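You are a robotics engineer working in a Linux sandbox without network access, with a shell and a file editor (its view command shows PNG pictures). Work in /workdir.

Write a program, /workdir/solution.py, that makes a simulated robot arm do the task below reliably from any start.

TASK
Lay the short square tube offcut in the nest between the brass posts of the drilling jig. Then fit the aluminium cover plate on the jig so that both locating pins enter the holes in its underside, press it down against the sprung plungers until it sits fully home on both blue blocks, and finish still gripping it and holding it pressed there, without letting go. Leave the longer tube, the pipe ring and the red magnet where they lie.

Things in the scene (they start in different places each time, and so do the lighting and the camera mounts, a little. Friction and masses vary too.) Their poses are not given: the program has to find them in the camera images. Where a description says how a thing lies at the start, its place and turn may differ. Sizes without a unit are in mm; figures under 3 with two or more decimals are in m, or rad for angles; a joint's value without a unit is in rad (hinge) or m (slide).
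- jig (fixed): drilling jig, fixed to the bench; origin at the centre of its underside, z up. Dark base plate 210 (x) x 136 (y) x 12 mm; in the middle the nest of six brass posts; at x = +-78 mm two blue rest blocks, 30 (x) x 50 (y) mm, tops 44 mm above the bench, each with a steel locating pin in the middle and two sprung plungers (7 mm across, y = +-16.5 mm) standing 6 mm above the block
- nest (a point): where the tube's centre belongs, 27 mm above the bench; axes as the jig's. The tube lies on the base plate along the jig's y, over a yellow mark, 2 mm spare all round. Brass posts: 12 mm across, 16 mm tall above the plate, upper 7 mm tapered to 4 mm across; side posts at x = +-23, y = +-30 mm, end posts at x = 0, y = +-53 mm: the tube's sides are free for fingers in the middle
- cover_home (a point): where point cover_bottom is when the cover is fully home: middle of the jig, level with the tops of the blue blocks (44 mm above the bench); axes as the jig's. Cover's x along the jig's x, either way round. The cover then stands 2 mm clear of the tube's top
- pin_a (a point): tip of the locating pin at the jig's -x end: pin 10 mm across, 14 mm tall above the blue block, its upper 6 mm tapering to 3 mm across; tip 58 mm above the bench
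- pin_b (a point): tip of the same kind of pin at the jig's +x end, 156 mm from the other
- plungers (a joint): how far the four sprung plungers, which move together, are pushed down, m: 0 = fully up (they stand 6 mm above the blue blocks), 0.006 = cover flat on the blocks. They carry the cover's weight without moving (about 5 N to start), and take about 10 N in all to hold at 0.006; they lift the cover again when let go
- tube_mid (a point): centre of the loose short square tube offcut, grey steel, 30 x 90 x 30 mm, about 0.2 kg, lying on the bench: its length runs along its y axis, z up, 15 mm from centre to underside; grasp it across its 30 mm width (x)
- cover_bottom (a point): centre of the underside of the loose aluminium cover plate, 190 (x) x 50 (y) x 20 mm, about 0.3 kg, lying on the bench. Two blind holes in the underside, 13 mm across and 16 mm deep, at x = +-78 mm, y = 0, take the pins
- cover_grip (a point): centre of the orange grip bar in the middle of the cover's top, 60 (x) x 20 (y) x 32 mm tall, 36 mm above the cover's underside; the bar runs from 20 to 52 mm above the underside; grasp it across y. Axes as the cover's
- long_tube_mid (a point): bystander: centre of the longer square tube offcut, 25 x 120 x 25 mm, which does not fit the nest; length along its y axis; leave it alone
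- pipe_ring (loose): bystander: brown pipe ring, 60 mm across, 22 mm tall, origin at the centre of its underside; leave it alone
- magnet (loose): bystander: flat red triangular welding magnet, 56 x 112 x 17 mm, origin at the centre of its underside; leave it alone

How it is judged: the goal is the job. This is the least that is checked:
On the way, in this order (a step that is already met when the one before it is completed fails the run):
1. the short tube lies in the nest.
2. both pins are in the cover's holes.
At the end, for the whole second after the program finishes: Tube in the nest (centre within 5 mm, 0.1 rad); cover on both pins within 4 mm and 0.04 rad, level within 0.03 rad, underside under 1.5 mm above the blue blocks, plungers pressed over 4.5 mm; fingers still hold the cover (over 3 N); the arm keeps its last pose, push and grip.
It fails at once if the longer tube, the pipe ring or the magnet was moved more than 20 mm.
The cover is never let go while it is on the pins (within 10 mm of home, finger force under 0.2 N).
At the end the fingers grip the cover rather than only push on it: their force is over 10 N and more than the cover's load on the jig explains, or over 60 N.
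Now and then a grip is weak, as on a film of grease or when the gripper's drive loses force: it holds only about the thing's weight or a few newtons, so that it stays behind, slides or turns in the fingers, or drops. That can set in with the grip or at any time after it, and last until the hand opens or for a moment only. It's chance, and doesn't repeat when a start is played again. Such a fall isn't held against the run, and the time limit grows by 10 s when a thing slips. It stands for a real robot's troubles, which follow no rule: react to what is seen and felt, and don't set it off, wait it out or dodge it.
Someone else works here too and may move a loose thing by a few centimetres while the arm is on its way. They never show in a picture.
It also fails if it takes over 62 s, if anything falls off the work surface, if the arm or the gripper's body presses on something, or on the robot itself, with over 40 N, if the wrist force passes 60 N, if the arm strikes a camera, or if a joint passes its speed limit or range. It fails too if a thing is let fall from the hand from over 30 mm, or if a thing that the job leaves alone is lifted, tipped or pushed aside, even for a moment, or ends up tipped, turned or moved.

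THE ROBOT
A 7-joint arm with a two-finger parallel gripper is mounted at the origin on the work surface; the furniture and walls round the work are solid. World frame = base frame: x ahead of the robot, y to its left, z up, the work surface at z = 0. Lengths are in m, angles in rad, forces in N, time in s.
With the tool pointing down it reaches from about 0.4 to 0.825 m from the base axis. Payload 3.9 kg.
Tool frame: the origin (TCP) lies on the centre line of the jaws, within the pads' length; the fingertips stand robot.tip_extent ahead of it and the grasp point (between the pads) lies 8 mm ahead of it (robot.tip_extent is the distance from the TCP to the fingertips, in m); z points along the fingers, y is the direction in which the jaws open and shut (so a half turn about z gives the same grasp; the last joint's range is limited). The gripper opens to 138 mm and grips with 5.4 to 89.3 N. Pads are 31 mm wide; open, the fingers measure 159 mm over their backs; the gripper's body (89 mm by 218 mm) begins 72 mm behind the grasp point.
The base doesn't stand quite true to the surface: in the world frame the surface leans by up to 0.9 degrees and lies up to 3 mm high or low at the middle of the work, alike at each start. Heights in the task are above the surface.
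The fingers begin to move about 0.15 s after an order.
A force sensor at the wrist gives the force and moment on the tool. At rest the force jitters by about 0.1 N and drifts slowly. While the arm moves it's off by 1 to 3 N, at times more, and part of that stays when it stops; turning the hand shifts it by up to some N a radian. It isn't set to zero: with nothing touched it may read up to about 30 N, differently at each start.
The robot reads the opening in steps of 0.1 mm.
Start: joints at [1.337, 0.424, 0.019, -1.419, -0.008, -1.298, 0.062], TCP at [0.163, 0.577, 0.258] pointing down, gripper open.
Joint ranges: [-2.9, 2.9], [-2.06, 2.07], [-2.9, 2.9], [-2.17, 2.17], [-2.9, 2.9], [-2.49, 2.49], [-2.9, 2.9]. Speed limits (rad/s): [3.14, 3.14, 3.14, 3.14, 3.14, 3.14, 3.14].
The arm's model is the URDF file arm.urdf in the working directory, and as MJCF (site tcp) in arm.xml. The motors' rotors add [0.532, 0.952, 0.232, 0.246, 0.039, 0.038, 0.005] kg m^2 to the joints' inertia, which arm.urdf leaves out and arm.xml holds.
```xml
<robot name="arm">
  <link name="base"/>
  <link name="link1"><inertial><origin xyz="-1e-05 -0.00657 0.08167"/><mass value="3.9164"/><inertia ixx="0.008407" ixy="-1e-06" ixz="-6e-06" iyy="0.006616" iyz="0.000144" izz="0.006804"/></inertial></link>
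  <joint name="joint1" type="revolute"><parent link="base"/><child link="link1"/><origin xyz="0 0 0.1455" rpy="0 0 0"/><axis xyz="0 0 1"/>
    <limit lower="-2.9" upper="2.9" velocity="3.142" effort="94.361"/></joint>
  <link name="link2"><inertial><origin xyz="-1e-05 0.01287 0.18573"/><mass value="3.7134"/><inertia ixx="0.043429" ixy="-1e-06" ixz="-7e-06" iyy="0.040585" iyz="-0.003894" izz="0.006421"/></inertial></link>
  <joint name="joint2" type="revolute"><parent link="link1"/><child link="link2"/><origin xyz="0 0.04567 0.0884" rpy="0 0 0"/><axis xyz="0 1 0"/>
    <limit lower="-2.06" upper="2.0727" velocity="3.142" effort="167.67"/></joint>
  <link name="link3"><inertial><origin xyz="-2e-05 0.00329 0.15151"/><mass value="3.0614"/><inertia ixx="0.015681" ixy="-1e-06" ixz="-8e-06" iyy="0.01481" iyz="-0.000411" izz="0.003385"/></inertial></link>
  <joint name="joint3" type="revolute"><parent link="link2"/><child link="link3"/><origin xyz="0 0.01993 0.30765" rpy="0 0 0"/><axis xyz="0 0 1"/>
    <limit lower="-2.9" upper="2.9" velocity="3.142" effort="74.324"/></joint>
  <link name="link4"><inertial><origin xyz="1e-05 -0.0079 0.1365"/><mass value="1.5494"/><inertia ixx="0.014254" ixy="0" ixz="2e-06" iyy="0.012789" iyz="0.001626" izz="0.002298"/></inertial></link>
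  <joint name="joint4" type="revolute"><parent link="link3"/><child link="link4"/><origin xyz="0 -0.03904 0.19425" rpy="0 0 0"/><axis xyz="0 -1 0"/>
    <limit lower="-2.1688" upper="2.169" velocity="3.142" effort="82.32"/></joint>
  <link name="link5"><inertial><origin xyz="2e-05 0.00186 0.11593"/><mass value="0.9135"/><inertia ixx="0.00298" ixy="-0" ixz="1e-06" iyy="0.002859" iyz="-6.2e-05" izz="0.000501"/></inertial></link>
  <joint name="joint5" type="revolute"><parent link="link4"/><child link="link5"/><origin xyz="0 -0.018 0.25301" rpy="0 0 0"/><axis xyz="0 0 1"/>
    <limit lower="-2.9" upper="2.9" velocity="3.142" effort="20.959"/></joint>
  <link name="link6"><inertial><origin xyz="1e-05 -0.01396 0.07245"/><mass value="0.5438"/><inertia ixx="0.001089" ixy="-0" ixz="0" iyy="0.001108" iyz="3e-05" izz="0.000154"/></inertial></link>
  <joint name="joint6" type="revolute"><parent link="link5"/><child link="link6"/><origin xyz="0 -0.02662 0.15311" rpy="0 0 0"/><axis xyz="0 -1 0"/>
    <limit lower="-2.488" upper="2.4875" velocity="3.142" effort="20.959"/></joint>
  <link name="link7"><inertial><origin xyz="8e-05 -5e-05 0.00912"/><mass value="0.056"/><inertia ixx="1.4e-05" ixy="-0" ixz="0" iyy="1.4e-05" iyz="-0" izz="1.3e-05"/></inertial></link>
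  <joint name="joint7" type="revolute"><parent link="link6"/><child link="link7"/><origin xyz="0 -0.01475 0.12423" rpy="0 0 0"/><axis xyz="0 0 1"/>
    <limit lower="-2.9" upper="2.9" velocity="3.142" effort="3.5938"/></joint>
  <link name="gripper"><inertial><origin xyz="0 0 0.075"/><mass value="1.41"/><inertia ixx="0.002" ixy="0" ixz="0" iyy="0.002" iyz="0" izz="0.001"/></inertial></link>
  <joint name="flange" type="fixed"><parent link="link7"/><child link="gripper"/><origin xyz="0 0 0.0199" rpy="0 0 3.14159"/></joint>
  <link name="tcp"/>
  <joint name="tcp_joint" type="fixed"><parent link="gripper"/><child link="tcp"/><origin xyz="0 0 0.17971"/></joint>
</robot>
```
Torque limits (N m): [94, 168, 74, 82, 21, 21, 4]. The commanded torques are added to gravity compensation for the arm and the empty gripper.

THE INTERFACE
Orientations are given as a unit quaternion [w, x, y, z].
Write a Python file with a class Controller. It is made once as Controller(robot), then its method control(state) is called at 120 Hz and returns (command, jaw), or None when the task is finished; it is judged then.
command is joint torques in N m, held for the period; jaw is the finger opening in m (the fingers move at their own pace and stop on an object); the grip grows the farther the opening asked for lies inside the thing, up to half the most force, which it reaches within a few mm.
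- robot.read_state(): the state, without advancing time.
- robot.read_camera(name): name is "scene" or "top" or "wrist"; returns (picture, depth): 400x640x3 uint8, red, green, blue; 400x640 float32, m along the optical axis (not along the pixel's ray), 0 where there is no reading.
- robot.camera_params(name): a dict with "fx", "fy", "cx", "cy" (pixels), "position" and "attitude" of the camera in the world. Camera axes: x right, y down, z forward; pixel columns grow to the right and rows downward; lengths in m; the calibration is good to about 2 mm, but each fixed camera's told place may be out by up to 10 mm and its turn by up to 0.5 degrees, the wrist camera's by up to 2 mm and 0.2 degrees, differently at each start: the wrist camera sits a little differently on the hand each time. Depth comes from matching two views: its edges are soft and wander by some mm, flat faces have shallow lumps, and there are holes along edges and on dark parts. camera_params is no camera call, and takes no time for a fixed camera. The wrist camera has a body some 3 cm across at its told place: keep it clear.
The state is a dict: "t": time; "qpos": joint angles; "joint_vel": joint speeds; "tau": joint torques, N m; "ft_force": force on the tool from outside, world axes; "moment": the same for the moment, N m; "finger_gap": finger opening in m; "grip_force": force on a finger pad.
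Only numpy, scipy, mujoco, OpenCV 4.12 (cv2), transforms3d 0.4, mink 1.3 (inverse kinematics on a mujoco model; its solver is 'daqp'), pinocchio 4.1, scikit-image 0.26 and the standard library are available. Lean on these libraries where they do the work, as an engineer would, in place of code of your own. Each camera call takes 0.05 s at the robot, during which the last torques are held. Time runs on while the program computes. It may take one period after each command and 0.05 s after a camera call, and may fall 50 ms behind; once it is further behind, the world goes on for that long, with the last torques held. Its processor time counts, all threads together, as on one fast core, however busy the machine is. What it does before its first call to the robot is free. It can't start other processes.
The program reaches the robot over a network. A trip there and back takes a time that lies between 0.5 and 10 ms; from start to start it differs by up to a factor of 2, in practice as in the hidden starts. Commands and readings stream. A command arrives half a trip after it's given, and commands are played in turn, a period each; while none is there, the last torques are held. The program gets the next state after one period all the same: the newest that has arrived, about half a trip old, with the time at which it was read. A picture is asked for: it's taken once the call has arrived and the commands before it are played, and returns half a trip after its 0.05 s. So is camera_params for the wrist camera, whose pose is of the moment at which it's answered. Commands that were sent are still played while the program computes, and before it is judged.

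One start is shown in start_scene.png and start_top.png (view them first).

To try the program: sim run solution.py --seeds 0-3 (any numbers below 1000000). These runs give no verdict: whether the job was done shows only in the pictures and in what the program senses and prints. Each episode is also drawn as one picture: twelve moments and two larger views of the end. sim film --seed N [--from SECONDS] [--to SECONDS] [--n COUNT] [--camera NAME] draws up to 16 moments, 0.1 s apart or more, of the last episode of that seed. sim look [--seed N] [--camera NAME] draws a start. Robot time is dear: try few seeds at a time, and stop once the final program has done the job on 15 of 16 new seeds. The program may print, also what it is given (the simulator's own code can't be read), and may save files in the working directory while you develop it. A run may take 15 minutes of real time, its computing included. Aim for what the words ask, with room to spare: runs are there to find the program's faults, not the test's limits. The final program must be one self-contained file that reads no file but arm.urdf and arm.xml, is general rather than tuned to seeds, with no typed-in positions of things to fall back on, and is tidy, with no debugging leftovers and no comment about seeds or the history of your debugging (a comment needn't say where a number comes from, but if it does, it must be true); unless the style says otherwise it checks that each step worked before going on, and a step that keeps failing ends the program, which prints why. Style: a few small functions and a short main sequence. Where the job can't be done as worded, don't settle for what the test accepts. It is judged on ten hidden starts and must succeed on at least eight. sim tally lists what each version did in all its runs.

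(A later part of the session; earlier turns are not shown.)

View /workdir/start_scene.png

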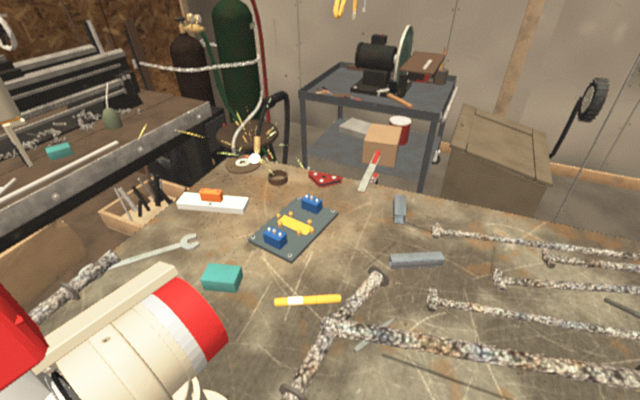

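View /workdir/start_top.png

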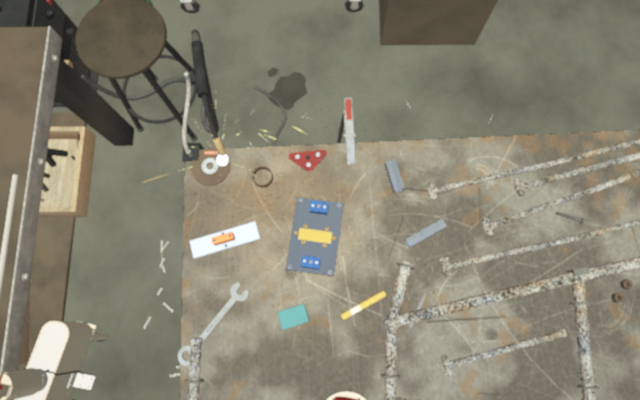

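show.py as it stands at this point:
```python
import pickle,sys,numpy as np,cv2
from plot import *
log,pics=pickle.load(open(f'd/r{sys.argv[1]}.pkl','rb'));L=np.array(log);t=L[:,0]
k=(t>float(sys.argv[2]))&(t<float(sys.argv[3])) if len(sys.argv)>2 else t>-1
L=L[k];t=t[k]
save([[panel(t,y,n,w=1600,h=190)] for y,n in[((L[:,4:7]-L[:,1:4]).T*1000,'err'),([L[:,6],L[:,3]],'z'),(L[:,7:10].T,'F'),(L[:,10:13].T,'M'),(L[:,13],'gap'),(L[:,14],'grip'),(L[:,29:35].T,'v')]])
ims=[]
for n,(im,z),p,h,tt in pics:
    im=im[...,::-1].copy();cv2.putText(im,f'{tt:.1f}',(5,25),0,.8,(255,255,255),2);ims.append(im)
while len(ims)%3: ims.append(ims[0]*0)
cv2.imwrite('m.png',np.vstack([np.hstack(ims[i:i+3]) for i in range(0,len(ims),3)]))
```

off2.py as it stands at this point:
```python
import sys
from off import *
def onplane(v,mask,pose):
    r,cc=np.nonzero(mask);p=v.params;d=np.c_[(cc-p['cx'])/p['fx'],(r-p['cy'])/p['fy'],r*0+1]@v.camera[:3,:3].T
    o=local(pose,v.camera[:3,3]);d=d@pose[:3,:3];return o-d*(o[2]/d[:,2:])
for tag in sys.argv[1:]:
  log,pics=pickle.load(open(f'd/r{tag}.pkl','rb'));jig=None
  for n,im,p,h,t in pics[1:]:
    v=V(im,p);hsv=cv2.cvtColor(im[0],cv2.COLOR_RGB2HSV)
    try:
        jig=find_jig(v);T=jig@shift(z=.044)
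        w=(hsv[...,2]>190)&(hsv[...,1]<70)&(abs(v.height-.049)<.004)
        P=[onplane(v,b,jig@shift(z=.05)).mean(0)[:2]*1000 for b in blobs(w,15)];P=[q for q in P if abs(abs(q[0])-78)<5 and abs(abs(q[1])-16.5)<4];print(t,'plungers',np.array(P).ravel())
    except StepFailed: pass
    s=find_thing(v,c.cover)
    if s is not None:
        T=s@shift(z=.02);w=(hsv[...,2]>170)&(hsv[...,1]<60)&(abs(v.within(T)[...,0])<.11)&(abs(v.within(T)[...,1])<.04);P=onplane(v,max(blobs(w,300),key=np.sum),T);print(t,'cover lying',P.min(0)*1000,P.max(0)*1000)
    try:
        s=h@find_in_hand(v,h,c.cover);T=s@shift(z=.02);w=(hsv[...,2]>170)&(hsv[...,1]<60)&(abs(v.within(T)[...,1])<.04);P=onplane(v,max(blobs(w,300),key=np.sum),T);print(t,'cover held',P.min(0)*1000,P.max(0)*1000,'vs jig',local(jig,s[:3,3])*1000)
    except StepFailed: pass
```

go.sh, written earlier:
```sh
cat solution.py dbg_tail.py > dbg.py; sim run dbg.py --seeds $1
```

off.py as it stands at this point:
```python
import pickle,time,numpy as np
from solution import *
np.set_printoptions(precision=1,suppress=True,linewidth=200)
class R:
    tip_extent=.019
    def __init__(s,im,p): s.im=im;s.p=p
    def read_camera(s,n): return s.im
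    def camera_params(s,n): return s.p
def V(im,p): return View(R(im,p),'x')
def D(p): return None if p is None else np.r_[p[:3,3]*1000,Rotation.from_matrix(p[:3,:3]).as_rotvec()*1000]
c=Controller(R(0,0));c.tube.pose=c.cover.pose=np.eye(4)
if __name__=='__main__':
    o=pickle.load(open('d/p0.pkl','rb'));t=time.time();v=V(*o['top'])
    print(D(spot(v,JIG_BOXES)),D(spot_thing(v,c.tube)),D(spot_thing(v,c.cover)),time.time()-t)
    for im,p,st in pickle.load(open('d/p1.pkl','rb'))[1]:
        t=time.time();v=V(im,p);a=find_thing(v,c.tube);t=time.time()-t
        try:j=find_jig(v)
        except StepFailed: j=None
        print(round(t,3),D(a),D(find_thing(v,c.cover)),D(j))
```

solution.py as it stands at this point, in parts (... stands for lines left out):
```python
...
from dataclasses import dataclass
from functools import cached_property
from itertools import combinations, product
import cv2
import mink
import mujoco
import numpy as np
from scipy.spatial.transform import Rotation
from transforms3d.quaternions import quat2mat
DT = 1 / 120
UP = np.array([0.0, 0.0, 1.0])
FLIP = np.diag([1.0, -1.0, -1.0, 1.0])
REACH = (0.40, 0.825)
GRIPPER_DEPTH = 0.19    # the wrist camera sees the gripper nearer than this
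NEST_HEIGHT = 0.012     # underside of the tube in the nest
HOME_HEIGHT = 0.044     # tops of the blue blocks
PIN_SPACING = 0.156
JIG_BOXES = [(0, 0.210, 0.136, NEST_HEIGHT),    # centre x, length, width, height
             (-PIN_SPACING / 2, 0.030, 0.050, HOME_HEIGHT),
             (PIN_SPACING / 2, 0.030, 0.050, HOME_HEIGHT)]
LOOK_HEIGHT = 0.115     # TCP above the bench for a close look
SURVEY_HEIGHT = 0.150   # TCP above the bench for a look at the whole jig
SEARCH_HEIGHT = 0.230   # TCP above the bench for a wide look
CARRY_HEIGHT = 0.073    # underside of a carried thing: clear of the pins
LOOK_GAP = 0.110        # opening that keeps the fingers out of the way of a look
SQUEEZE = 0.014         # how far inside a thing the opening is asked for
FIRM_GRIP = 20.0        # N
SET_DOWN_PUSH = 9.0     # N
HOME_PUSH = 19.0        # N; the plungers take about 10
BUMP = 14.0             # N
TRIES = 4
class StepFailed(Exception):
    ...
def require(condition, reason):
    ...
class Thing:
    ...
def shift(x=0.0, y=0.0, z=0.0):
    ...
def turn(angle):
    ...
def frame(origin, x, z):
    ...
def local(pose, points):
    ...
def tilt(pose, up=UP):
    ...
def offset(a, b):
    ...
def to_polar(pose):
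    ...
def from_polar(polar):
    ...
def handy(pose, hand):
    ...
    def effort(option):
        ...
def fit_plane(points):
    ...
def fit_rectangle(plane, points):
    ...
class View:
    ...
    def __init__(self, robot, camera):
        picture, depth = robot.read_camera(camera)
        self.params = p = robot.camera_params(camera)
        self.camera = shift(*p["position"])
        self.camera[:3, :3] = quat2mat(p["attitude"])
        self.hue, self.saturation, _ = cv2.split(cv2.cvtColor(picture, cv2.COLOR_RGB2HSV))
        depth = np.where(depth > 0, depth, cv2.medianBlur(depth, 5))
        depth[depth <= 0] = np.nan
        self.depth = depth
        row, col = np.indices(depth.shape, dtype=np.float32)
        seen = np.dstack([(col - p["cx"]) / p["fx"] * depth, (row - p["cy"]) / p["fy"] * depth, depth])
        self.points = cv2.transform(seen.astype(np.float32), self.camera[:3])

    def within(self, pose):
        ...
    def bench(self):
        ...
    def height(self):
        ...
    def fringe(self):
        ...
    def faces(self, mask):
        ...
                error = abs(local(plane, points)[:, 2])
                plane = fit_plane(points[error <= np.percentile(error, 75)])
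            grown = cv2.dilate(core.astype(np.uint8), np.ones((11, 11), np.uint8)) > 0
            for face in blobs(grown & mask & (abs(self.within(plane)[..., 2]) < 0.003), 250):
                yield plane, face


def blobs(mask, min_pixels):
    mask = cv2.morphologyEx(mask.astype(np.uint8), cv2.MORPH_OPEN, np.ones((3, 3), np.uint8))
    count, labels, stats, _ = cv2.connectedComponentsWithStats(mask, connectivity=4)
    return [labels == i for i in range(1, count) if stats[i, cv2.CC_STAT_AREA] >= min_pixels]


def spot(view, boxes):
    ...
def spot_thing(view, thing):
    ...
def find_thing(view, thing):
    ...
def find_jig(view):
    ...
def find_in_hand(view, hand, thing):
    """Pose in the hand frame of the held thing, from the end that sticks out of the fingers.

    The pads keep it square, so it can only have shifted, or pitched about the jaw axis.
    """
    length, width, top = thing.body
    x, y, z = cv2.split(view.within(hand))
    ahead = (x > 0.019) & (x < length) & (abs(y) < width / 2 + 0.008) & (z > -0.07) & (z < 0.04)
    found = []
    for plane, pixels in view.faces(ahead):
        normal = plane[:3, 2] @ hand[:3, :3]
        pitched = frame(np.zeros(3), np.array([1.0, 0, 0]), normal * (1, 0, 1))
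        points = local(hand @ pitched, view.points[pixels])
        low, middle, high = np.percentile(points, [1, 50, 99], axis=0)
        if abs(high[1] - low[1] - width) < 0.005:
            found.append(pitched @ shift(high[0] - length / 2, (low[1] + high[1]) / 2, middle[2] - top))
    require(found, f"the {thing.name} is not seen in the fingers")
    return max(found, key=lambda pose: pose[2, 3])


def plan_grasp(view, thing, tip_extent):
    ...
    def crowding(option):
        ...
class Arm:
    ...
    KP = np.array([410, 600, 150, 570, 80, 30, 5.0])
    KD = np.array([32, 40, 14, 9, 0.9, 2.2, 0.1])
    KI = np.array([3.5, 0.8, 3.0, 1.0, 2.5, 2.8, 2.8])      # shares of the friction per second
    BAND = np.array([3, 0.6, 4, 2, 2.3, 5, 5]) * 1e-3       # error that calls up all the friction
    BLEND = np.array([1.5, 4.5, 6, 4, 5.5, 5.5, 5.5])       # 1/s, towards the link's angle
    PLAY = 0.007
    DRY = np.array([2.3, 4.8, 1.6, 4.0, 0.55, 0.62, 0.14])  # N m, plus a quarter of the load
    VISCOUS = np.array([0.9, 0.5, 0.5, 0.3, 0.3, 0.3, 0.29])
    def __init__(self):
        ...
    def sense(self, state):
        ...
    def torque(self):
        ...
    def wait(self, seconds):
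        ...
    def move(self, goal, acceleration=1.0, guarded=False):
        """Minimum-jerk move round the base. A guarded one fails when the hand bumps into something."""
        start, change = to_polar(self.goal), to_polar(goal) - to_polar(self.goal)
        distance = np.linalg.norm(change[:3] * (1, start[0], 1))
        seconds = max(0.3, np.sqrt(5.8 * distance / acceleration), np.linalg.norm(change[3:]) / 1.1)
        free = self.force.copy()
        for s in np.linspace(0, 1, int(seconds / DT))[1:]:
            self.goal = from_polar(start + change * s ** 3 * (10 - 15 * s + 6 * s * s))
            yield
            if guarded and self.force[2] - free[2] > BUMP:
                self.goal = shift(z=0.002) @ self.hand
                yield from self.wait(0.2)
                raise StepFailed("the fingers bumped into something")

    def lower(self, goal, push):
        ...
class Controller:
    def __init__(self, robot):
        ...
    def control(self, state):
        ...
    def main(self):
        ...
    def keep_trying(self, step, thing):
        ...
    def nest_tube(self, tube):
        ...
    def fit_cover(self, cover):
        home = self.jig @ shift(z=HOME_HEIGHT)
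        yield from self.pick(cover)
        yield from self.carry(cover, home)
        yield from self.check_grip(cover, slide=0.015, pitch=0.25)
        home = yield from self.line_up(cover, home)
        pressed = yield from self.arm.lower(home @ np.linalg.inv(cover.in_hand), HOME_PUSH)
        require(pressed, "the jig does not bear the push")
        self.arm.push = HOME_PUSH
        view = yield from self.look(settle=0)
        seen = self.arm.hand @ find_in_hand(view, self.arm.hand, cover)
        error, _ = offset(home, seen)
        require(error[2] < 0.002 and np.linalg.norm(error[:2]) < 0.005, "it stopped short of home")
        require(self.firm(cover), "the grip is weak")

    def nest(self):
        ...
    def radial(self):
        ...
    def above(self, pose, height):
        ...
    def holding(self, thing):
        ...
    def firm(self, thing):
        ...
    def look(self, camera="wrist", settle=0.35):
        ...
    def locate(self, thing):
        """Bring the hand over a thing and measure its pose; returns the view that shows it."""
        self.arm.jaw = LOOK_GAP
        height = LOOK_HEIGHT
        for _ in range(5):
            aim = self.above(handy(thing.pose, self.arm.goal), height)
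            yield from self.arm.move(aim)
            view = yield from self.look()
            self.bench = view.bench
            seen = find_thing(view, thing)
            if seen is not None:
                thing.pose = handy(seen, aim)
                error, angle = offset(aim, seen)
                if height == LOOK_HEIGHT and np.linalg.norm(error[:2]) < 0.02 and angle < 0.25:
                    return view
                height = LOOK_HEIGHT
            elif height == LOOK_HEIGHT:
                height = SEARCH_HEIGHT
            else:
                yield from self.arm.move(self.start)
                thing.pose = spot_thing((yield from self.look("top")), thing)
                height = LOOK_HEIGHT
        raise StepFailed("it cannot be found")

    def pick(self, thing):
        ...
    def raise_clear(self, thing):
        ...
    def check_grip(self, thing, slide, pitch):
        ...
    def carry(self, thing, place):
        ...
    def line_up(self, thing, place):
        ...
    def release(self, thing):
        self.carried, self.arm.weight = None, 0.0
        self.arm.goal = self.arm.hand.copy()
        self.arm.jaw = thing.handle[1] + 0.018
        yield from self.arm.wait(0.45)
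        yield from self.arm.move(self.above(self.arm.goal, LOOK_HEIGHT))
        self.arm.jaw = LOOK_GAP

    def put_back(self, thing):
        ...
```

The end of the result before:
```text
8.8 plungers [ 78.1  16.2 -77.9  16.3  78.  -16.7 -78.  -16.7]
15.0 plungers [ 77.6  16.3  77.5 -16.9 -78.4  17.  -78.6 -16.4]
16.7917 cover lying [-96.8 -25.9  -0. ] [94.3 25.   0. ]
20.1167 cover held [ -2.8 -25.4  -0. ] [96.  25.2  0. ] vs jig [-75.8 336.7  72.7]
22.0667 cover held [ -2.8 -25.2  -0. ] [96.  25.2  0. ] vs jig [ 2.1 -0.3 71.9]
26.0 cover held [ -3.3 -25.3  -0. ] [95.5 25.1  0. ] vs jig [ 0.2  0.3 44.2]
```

```bash
cd /workdir; python - <<'E'
s=open('solution.py').read()
def rep(a,b):
    global s
    assert s.count(a)==1,a
    s=s.replace(a,b)
rep("[1, 50, 99]","[0.2, 50, 99.8]")
rep('''                self.goal = shift(z=0.002) @ self.hand
                yield from self.wait(0.2)
''','''                yield from self.move(shift(z=0.010) @ self.hand, acceleration=2.0)
''')
rep('''        self.arm.goal = self.arm.hand.copy()
        self.arm.jaw = thing.handle[1] + 0.018
        yield from self.arm.wait(0.45)
''','''        self.arm.jaw = thing.handle[1] + 0.018
        yield from self.arm.move(self.arm.hand)
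        yield from self.arm.wait(0.2)
''')
rep('''        require(error[2] < 0.002 and np.linalg.norm(error[:2]) < 0.005, "it stopped short of home")
''','''        require(error[2] < 0.0015 and np.linalg.norm(error[:2]) < 0.004, "it stopped short of home")
        require(tilt(seen, home[:3, 2]) < 0.025, "it does not sit level")
''')
open('solution.py','w').write(s)
E
sh go.sh 1-3
```

```text
seed 1: ran (27.85 s, 0.55 s of it while the program computed)
  peaks (forces smoothed over 0.04 s; joint_speed as a share of its limit): {'wrist_N': 33.75, 'joint_speed': 0.67}
  printed:
      3.9 find_thing [ 525.3 -293.     4.2   -7.    -1.    50.3]
      3.9 plan_grasp 0.062
      7.4 find_in_hand [ -1.1   2.1 -26.    0.   -0.4   0. ]
      9.2 find_in_hand [ -0.7   1.7 -26.1   0.   -2.3   0. ]
      9.2 find_jig [547.6  38.2   1.5  -7.4   0.6 272.3]
      12.4 lower True [-0.4  0.  -0.6 -1.3 -1.3  4.2] F [-1.8 -0.4 11.9] M/100 [ 31.1 -51.7   6.4] grip 44.6
      15.5 find_jig [548.9  40.6   1.5  -6.8   0.6 271.8]
      15.5 find_thing [ 548.5   40.6   13.6   -5.     6.  1846.2]
      17.1 find_thing [412.6 209.5   0.2  -6.7   1.5 749.2]
      17.1 plan_grasp 0.052000000000000005
      20.4 find_in_hand [ -3.6   2.2 -45.1   0.    2.9   0. ]
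      21.9 find_in_hand [ -3.6   2.1 -45.2   0.    3.2   0. ]
      26.4 lower True [ 0.9  1.1 -8.9  0.8 -3.2 -0.6] F [-1.3  0.4 19.3] M/100 [  2.7  27.2 -17.3] grip 51.3
      26.6 find_in_hand [ -5.1   2.  -36.4   0.    6.2   0. ]
    Done: the tube is in the nest and the cover is held pressed home.
    log 224398 grip 51.31534113879752 F [-1.4  0.5 19.5]
seed 2: ran (26.92 s, 0.61 s of it while the program computed)
  peaks (forces smoothed over 0.04 s; joint_speed as a share of its limit): {'wrist_N': 34.5, 'joint_speed': 0.67}; upsets: ['tube was moved 19 mm at 2.6 s']
  printed:
      3.7 find_thing [ 692.7 -144.     0.2   -6.9    5.4 1322.5]
      3.7 plan_grasp 0.062
      7.2 find_in_hand [  0.9   0.2 -24.8   0.   -6.    0. ]
      9.0 find_in_hand [  0.9   0.  -27.9   0.   15.9   0. ]
      9.0 find_jig [ 466.1   16.4   -0.8   -8.2   -0.6 -249. ]
      12.4 lower True [ 0.6  0.2 -0.2  0.1  0.6 -0.1] F [-0.3  1.3  9.8] M/100 [  6.7 -13.9  -1.5] grip 44.7
      15.4 find_jig [ 464.8   14.6   -1.2   -9.2   -2.6 -244.7]
      15.4 find_thing [ 464.1   14.5   10.8   -9.     4.9 1321.5]
      17.1 find_thing [ 492.2  345.2   -3.6   -4.    12.9 2868.7]
      17.1 plan_grasp 0.052000000000000005
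      20.5 find_in_hand [ -0.1   0.1 -44.4   0.   -0.7   0. ]
      22.4 find_in_hand [ -0.1   0.1 -44.4   0.   -1.1   0. ]
      25.5 lower True [ 0.1  0.7  0.2  0.5 -0.8  2.1] F [-0.9  0.5 18. ] M/100 [-10.2  34.3   1.2] grip 44.6
      25.6 find_in_hand [ -0.1   0.  -44.2   0.   -0.1   0. ]
    Done: the tube is in the nest and the cover is held pressed home.
    log 224388 grip 44.63999032974243 F [-0.9  0.5 17.9]
seed 3: ran (33.47 s, 0.54 s of it while the program computed)
  peaks (forces smoothed over 0.04 s; joint_speed as a share of its limit): {'wrist_N': 34.06, 'joint_speed': 0.67}; upsets: ['tube was moved 25 mm at 2.3 s']
  printed:
      3.6 find_thing [ 623.9  -64.2    1.    -8.1    4.1 1674. ]
      4.6 find_thing [ 624.4  -64.4    1.    -8.4    3.8 1693.6]
      4.6 plan_grasp 0.062
      8.0 find_in_hand [ -0.5   0.8 -25.2   0.   -2.8   0. ]
      9.7 find_in_hand [ -0.6   0.6 -25.1   0.   -2.1   0. ]
      9.7 find_jig [  478.    103.3    -1.      3.7   -11.5 -3091. ]
      13.0 lower True [-0.6  0.8  0.4  1.9  0.9 -2.8] F [-1.2  0.8 11.8] M/100 [-47.   -1.1  -1.9] grip 44.6
      16.0 find_jig [477.3 102.8  -1.   -6.2  -0.7  50.7]
      16.0 find_thing [ 478.5  104.3   11.1   -5.4    4.4 1624.4]
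      17.5 find_thing None
      18.8 find_thing [ 511.9  325.2   -2.9   -4.9    6.6 2396.4]
      20.0 find_thing None
      21.3 find_thing [ 511.9  325.    -2.6   -6.     6.4 2397.7]
      22.6 find_thing None
    22.6 s, cover: it cannot be found
      24.1 find_thing [ 511.4  325.2   -2.4   -5.     6.6 2390.6]
      24.1 plan_grasp 0.052000000000000005
      27.4 find_in_hand [  1.5   0.5 -45.1   0.   -2.5   0. ]
      29.0 find_in_hand [  1.6   0.7 -45.1   0.   -3.1   0. ]
      32.1 lower True [ 0.1  1.   0.3  0.7 -0.7  1.7] F [-1.5  0.2 17. ] M/100 [-9.8 38.9 -1.7] grip 44.6
      32.2 find_in_hand [  1.6   0.6 -45.    0.   -2.9   0. ]
    Done: the tube is in the nest and the cover is held pressed home.
    log 224395 grip 44.57338750362396 F [-1.5  0.1 16.8]
seed 1 drawn, picture: /workdir/pics/film_7_1.png
seed 2 drawn, picture: /workdir/pics/film_7_2.png
seed 3 drawn, picture: /workdir/pics/film_7_3.png
3 run
```

```bash
cd /workdir; python show.py 224398 20 30; cp g.png g1.png; python show.py 224395; cat > off3.py <<'E'
import sys
from off import *
for tag in sys.argv[1:]:
  log,pics=pickle.load(open(f'd/r{tag}.pkl','rb'));L=np.array(log);print('max dF',abs(L[:,7:10]-L[60,7:10]).max(0))
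  for n,im,p,h,t in pics[1:]:
    v=V(im,p)
    print(round(t,1),[(np.array(fit_rectangle(a,v.points[b])[1:])*1000,round(np.median(v.height[b])*1000.,1).item(),(b&v.fringe).sum().item()) for a,b in v.faces((v.height>.027)&(v.height<.09))])
E
python off3.py 224395 224398
```

View /workdir/m.png

View /workdir/g1.png

```text
max dF [ 5.3  6.7 15.8]
3.6 [(array([90.9, 29.5]), 30.100000381469727, 0), (array([95.3, 20.7]), 35.900001525878906, 69)]
4.5 [(array([90. , 29.9]), 30.100000381469727, 0), (array([52. , 23.3]), 30.299999237060547, 0), (array([45.7, 14.3]), 39.5, 67)]
8.0 [(array([58.2, 23.5]), 30.200000762939453, 0), (array([33.7, 14.9]), 38.20000076293945, 78)]
9.6 [(array([49.8, 30.2]), 44.099998474121094, 0), (array([49.8, 29.9]), 44.099998474121094, 0), (array([75.2, 46.5]), 35.0, 447)]
15.9 [(array([47.8, 28.2]), 44.20000076293945, 0), (array([60.3, 20.5]), 52.0, 0), (array([89.2, 29.7]), 42.099998474121094, 0), (array([47.9, 31.6]), 44.099998474121094, 0), (array([33.7, 20.1]), 39.5, 68)]
17.5 [(array([24.3, 23.6]), 37.900001525878906, 4), (array([72.8, 32.1]), 42.0, 279), (array([47.9, 18.1]), 52.20000076293945, 54)]
18.7 [(array([48.6, 29.8]), 44.20000076293945, 160), (array([89.9, 31.3]), 42.099998474121094, 0), (array([25.7, 21.9]), 37.79999923706055, 0), (array([49.2, 31.2]), 44.20000076293945, 0), (array([57.6, 17.8]), 52.0, 0), (array([73.6, 50.9]), 35.0, 0)]
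20.0 [(array([64.3, 31.7]), 42.099998474121094, 298), (array([25.2, 22.2]), 37.79999923706055, 2), (array([58.1, 18. ]), 52.0, 68)]
21.2 [(array([39.4, 22.6]), 44.099998474121094, 198), (array([90.2, 30.8]), 42.099998474121094, 0), (array([24.5, 21.8]), 37.70000076293945, 0), (array([50.7, 28.9]), 44.29999923706055, 0), (array([57.1, 17.6]), 52.099998474121094, 0), (array([73.3, 50.6]), 34.900001525878906, 0)]
22.5 [(array([64.4, 31.2]), 42.099998474121094, 298), (array([25.7, 23.5]), 37.79999923706055, 1), (array([58.7, 19.6]), 52.099998474121094, 49)]
24.0 [(array([65. , 32.5]), 42.099998474121094, 287), (array([24.1, 22.6]), 37.900001525878906, 2), (array([58.5, 18.7]), 52.099998474121094, 0)]
27.3 [(array([67.5, 31.4]), 42.099998474121094, 306), (array([24.2, 22.5]), 37.79999923706055, 2)]
29.0 [(array([29.9, 17.2]), 42.099998474121094, 0)]
32.1 [(array([87.5, 50.2]), 64.30000305175781, 10392), (array([29.3, 18. ]), 42.099998474121094, 6), (array([29.8, 14.9]), 42.099998474121094, 71)]
max dF [ 7.2  8.9 16.6]
3.8 [(array([90.3, 28.8]), 29.799999237060547, 0)]
7.3 []
9.1 [(array([48.3, 29.9]), 43.70000076293945, 0), (array([49.3, 30. ]), 43.599998474121094, 0), (array([27.8, 18.9]), 28.899999618530273, 170)]
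15.4 [(array([48.1, 28.1]), 43.70000076293945, 0), (array([88.7, 29.1]), 41.70000076293945, 0), (array([57.8, 21.5]), 51.400001525878906, 9), (array([47.3, 29.2]), 43.599998474121094, 0)]
17.0 [(array([58.4, 19.1]), 51.5, 0), (array([73.9, 29.1]), 41.599998474121094, 208)]
20.4 [(array([89.8, 29.4]), 41.599998474121094, 183), (array([51.7, 29.3]), 43.599998474121094, 81)]
21.9 [(array([28.7, 15.1]), 41.70000076293945, 1)]
26.5 [(array([78.8, 49.8]), 63.599998474121094, 11519), (array([29.7, 16.8]), 41.70000076293945, 85), (array([29.4, 16.2]), 41.599998474121094, 157)]
```

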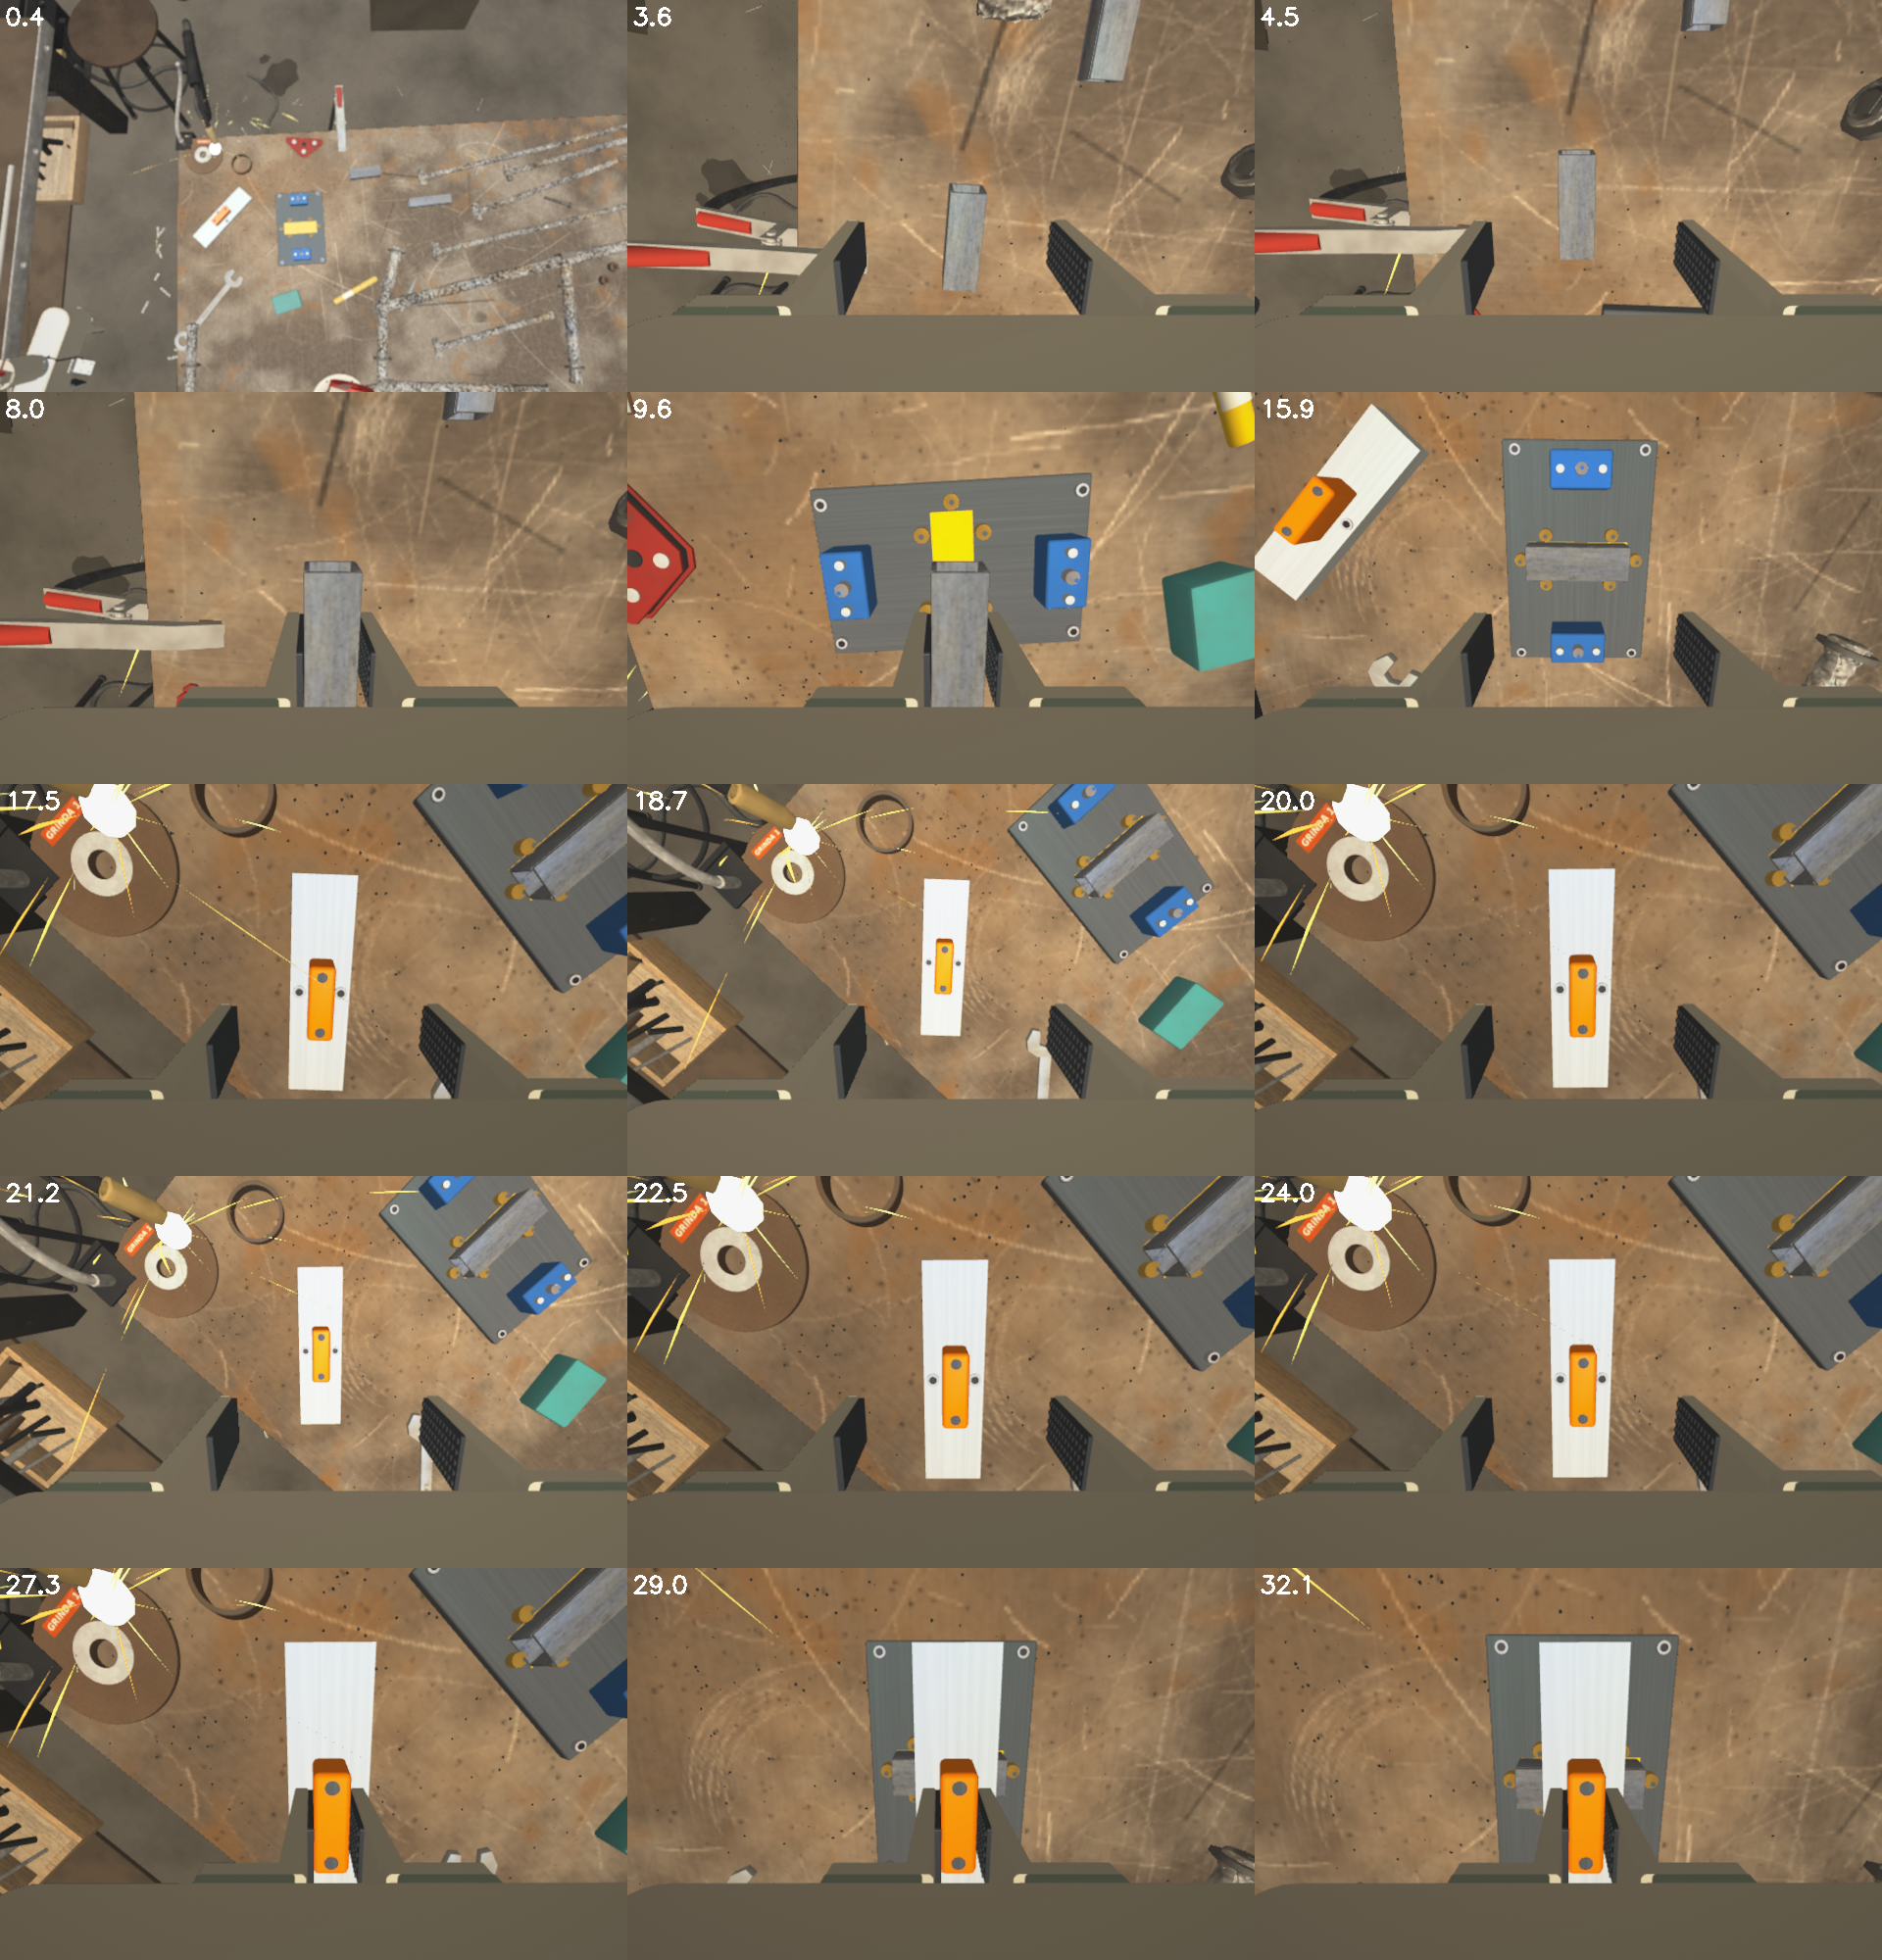

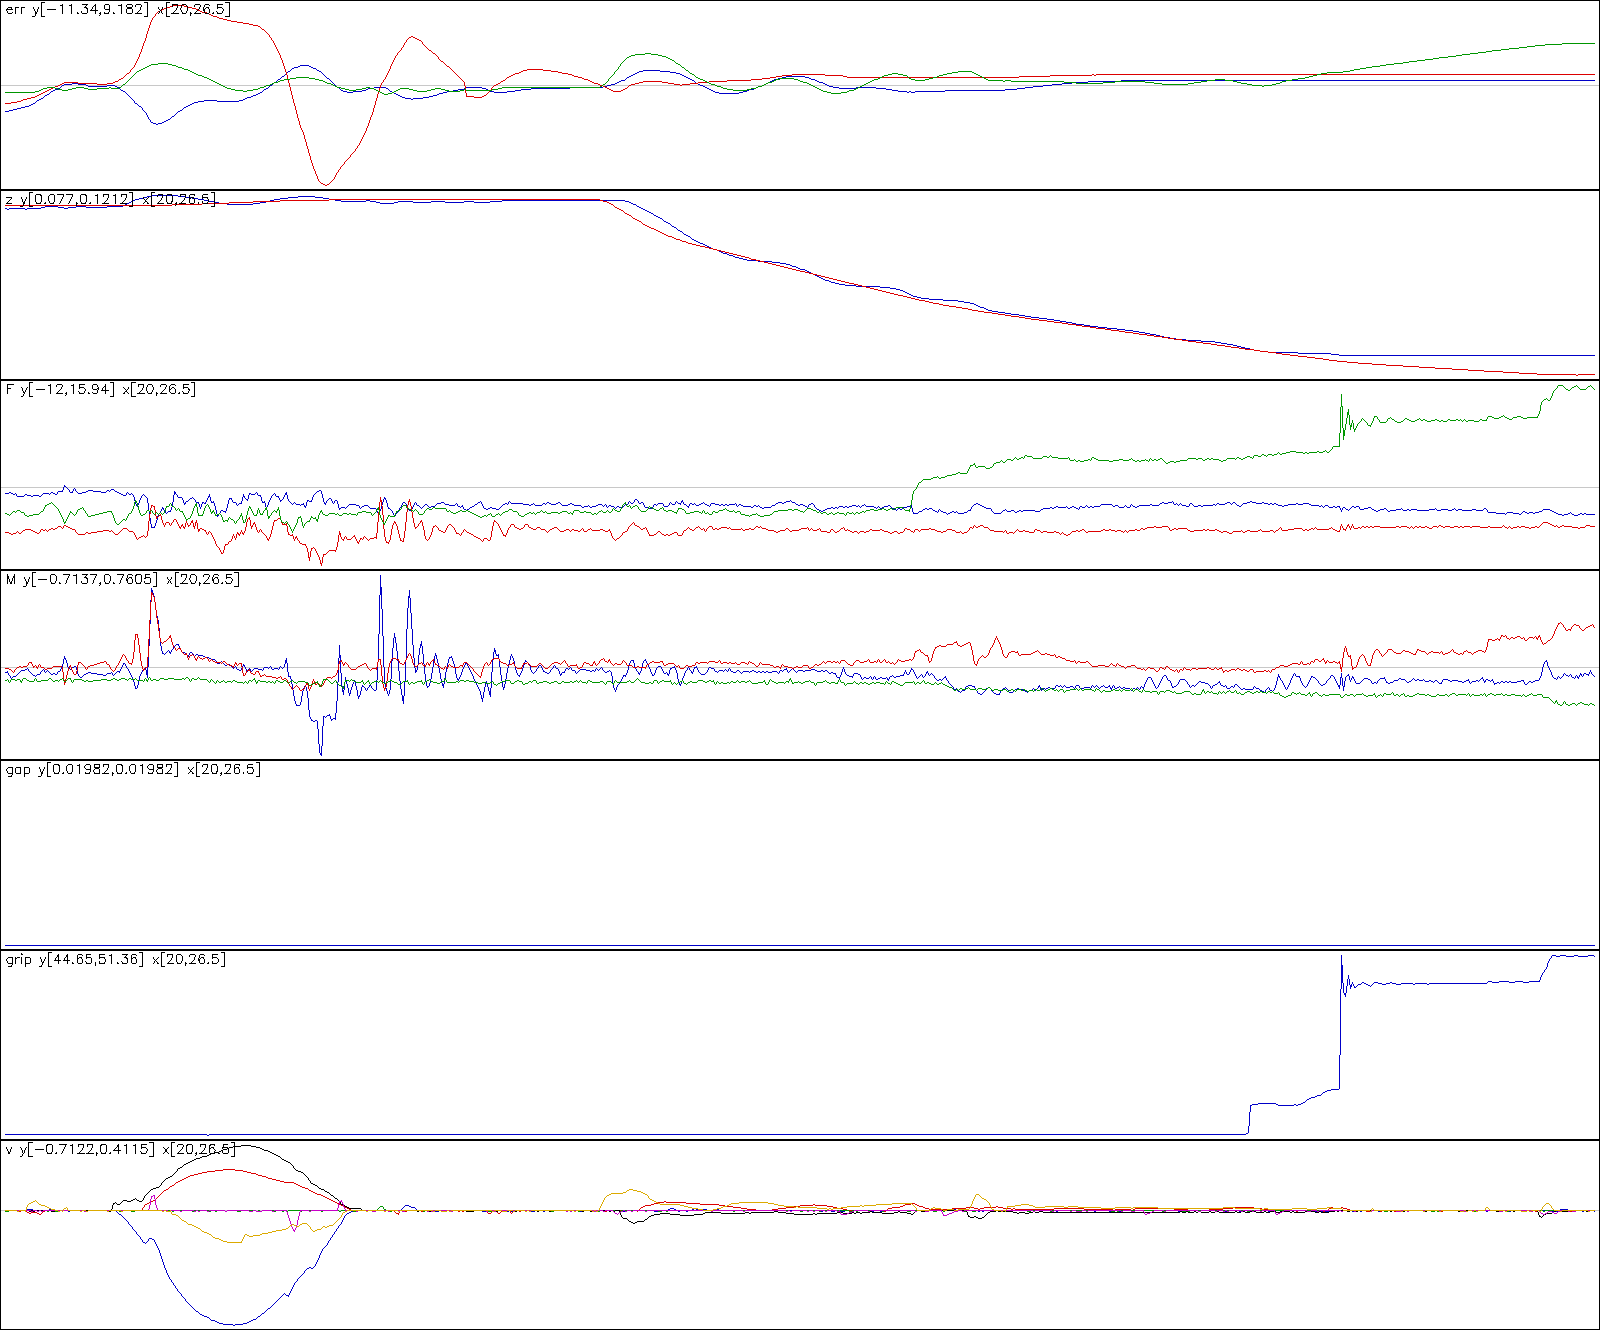

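```bash
cd /workdir; python - <<'E'
s=open('solution.py').read()
def rep(a,b):
    global s
    assert s.count(a)==1,a
    s=s.replace(a,b)
rep('''        depth = np.where(depth > 0, depth, cv2.medianBlur(depth, 5))
        depth[depth <= 0] = np.nan
        self.depth = depth
''','''        self.depth = depth = clean_depth(depth)
''')
rep('''def blobs(''','''def clean_depth(depth):
    """Fill small holes, and see past the thin streaks of sparks in front of the work."""
    depth = np.where(depth > 0, depth, cv2.medianBlur(depth, 5))
    behind = cv2.morphologyEx(depth, cv2.MORPH_CLOSE, cv2.getStructuringElement(cv2.MORPH_ELLIPSE, (9, 9)))
    streak = ((behind - depth > 0.035) & (depth > 0)).astype(np.uint8)
    depth = np.where(cv2.dilate(streak, np.ones((3, 3), np.uint8)), behind, depth)
    return np.where(depth > 0, depth, np.nan)


def blobs(''')
rep('''        self.depth = depth = clean_depth(depth)
''','''        self.depth = depth = clean_depth(depth, sparks=camera == "wrist")
''')
rep('''def clean_depth(depth):''','''def clean_depth(depth, sparks):''')
rep('''    behind = cv2.morphologyEx(depth, cv2.MORPH_CLOSE, cv2.getStructuringElement(cv2.MORPH_ELLIPSE, (9, 9)))
    streak = ((behind - depth > 0.035) & (depth > 0)).astype(np.uint8)
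    depth = np.where(cv2.dilate(streak, np.ones((3, 3), np.uint8)), behind, depth)
''','''    if sparks:
        disc = cv2.getStructuringElement(cv2.MORPH_ELLIPSE, (9, 9))
        behind = cv2.morphologyEx(depth, cv2.MORPH_CLOSE, disc)
        streak = ((behind - depth > 0.035) & (depth > 0)).astype(np.uint8)
        depth = np.where(cv2.dilate(streak, np.ones((3, 3), np.uint8)), behind, depth)
''')
rep('''    for plane, pixels in view.faces(ahead):
''','''    for plane, _ in view.faces(ahead):
        pixels = np.any(blobs(ahead & (abs(view.within(plane)[..., 2]) < 0.003), 100), axis=0)
''')
rep('''        height = LOOK_HEIGHT
        for _ in range(5):
            aim = self.above(handy(thing.pose, self.arm.goal), height)
            yield from self.arm.move(aim)
''','''        height = LOOK_HEIGHT
        for aside in (0, 0, 0.015, -0.015, -0.015, 0.015):   # later looks try other lines of sight
            aim = self.above(handy(thing.pose, self.arm.goal), height)
            yield from self.arm.move(aim @ shift(y=aside))
''')
open('solution.py','w').write(s)
E
sed -i "s/return View(R(im,p),'x')/return View(R(im,p),'wrist' if p['fx']<400 else 'top')/" off.py
python off3.py 224395 | sed -n 7,12p; python off2.py 224395 224398 224388
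cat > off4.py <<'E'
from off import *
log,pics=pickle.load(open(f'd/r224395.pkl','rb'));o=[]
for n,im,p,h,t in [pics[i] for i in(6,8)]:
    v=V(im,p);col=lambda z:cv2.applyColorMap(np.clip((np.nan_to_num(z)-.15)/.17*255,0,255).astype('u1'),cv2.COLORMAP_TURBO)
    o.append(np.hstack([col(im[1]),col(v.depth)]))
cv2.imwrite('m.png',np.vstack(o))
E
python off4.py
cat solution.py dbg_tail.py | sed 's/self.arm.push = HOME_PUSH/self.arm.push = 10.0/' > dbg.py; sim run dbg.py --seeds 4
```

View /workdir/m.png

```text
17.5 [(array([24.3, 23.6]), 37.900001525878906, 4), (array([72.8, 32.1]), 42.0, 279), (array([47.9, 18.1]), 52.20000076293945, 0)]
18.7 [(array([48.6, 29.8]), 44.20000076293945, 160), (array([89.9, 31.3]), 42.099998474121094, 0), (array([25.7, 21.9]), 37.79999923706055, 0), (array([49.2, 31.2]), 44.20000076293945, 0), (array([57.6, 17.8]), 52.0, 0), (array([73.6, 50.9]), 35.0, 0)]
20.0 [(array([64.3, 31.7]), 42.099998474121094, 298), (array([25.2, 22.2]), 37.79999923706055, 2), (array([58.1, 18. ]), 52.0, 0)]
21.2 [(array([39.4, 22.6]), 44.099998474121094, 198), (array([90.2, 30.8]), 42.099998474121094, 0), (array([24.5, 21.8]), 37.70000076293945, 0), (array([50.7, 28.9]), 44.29999923706055, 0), (array([57.1, 17.6]), 52.099998474121094, 0), (array([73.3, 50.6]), 34.900001525878906, 0)]
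22.5 [(array([64.4, 31.2]), 42.099998474121094, 298), (array([25.7, 23.5]), 37.79999923706055, 1), (array([58.7, 19.6]), 52.099998474121094, 0)]
24.0 [(array([65. , 32.5]), 42.099998474121094, 287), (array([24.1, 22.6]), 37.900001525878906, 2), (array([58.5, 18.7]), 52.099998474121094, 0)]
9.625 plungers [ 78.3  16.6 -78.   16.3  78.4 -16.5 -78.1 -16.6]
15.9167 plungers [ 78.1  16.8  77.8 -16.3 -78.5  16.9 -78.5 -16.5]
15.9167 cover lying [-95.5 -26.1  -0. ] [95.9 26.1  0. ]
18.725 plungers [ 77.9  16.  -79.  -16.9 -78.3  16.3]
18.725 cover lying [-94.7 -25.9  -0. ] [97.3 26.9  0. ]
19.9833 cover lying [-94.8 -25.6  -0. ] [96.2 25.7  0. ]
21.2417 cover lying [-94.9 -26.1  -0. ] [97.  26.4  0. ]
22.5083 cover lying [-94.8 -24.8  -0. ] [96.1 26.5  0. ]
24.0333 cover lying [-95.2 -26.4  -0. ] [96.6 26.9  0. ]
27.3333 cover held [ -5.2 -25.7  -0. ] [95.5 25.4  0. ] vs jig [ 46.1 220.1  73. ]
28.9667 cover held [ -4.5 -25.5  -0. ] [95.4 25.1  0. ] vs jig [ 1.  -1.7 73.9]
32.1167 cover held [ -4.5 -25.6  -0. ] [95.4 25.3  0. ] vs jig [-0.3  0.8 45.1]
9.1417 plungers [ 77.6  15.7 -77.3  15.8  77.4 -17.  -77.3 -16.7]
15.4083 plungers [ 76.9  16.2  76.8 -16.5 -77.8  16.2 -77.8 -16.7]
17.0167 cover lying [-96.1 -27.3  -0. ] [94.4 27.2  0. ]
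20.35 cover held [  1.9 -25.4  -0. ] [95.5 24.7  0. ] vs jig [-90.4 199.8  72.8]
21.8917 cover held [  1.9 -25.2  -0. ] [95.4 24.8  0. ] vs jig [-0.6 -1.3 72.9]
26.5 cover held [  4.6 -25.1  -0. ] [95.5 24.8  0. ] vs jig [-0.5  1.  43.8]
8.9167 plungers [ 78.  -15.9 -78.3 -16.6  77.9  17.2 -78.5  16.3]
15.325 plungers [ 77.5 -16.4  77.3  16.7 -78.5  17.2 -79.  -16.3]
17.0917 cover lying [-95.1 -25.5  -0. ] [96.3 26.3  0. ]
20.4333 cover held [ -4.  -25.5  -0. ] [95. 25.  0.] vs jig [-53.8 327.3  74.1]
22.3417 cover held [ -3.2 -25.2  -0. ] [95.  25.2  0. ] vs jig [ 2.1 -0.5 73.8]
25.5167 cover held [ -3.3 -25.3  -0. ] [95.  25.1  0. ] vs jig [ 0.2  0.7 44.3]
seed 4: ran (26.37 s, 0.58 s of it while the program computed)
  peaks (forces smoothed over 0.04 s; joint_speed as a share of its limit): {'wrist_N': 26.67, 'joint_speed': 0.67}
  printed:
      3.7 find_thing [ 583.3 -150.6   -0.7   -4.8    7.4 2246.3]
      3.7 plan_grasp 0.062
      7.2 find_in_hand [ -0.1   0.8 -25.5   0.   -4.6   0. ]
      8.8 find_in_hand [  0.3   0.5 -25.3   0.    0.9   0. ]
      8.8 find_jig [ 549.4   39.2   -1.9   -7.9   -2.5 -249.2]
      12.3 lower True [-0.7  0.2 -0.2 -1.4  2.5  0.7] F [-1.4  0.4 10.6] M/100 [-18.3  -2.5  -1.9] grip 44.5
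      15.3 find_jig [ 549.1   41.6   -2.5   -6.6   -1.8 -249.4]
      15.3 find_thing [ 550.5   41.4    9.5   -6.4    3.6 1322. ]
      16.9 find_thing [484.5 291.   -4.1  -7.1   2.8 840.8]
      16.9 plan_grasp 0.052000000000000005
      20.2 find_in_hand [ -1.6   0.7 -44.6   0.   -0.4   0. ]
      21.9 find_in_hand [ -1.6   0.8 -44.6   0.    0.2   0. ]
      24.9 lower True [ 0.5  1.2  0.3  1.  -1.1 -0.3] F [-1.4 -0.4 16.5] M/100 [-8.  21.4 -4. ] grip 44.6
      25.0 find_in_hand [ -1.6   0.6 -44.5   0.    1.    0. ]
    Done: the tube is in the nest and the cover is held pressed home.
    log 224484 grip 44.636592864990234 F [-1.4 -0.4 16.6]
seed 4 drawn, picture: /workdir/pics/film_8_4.png
1 run
```

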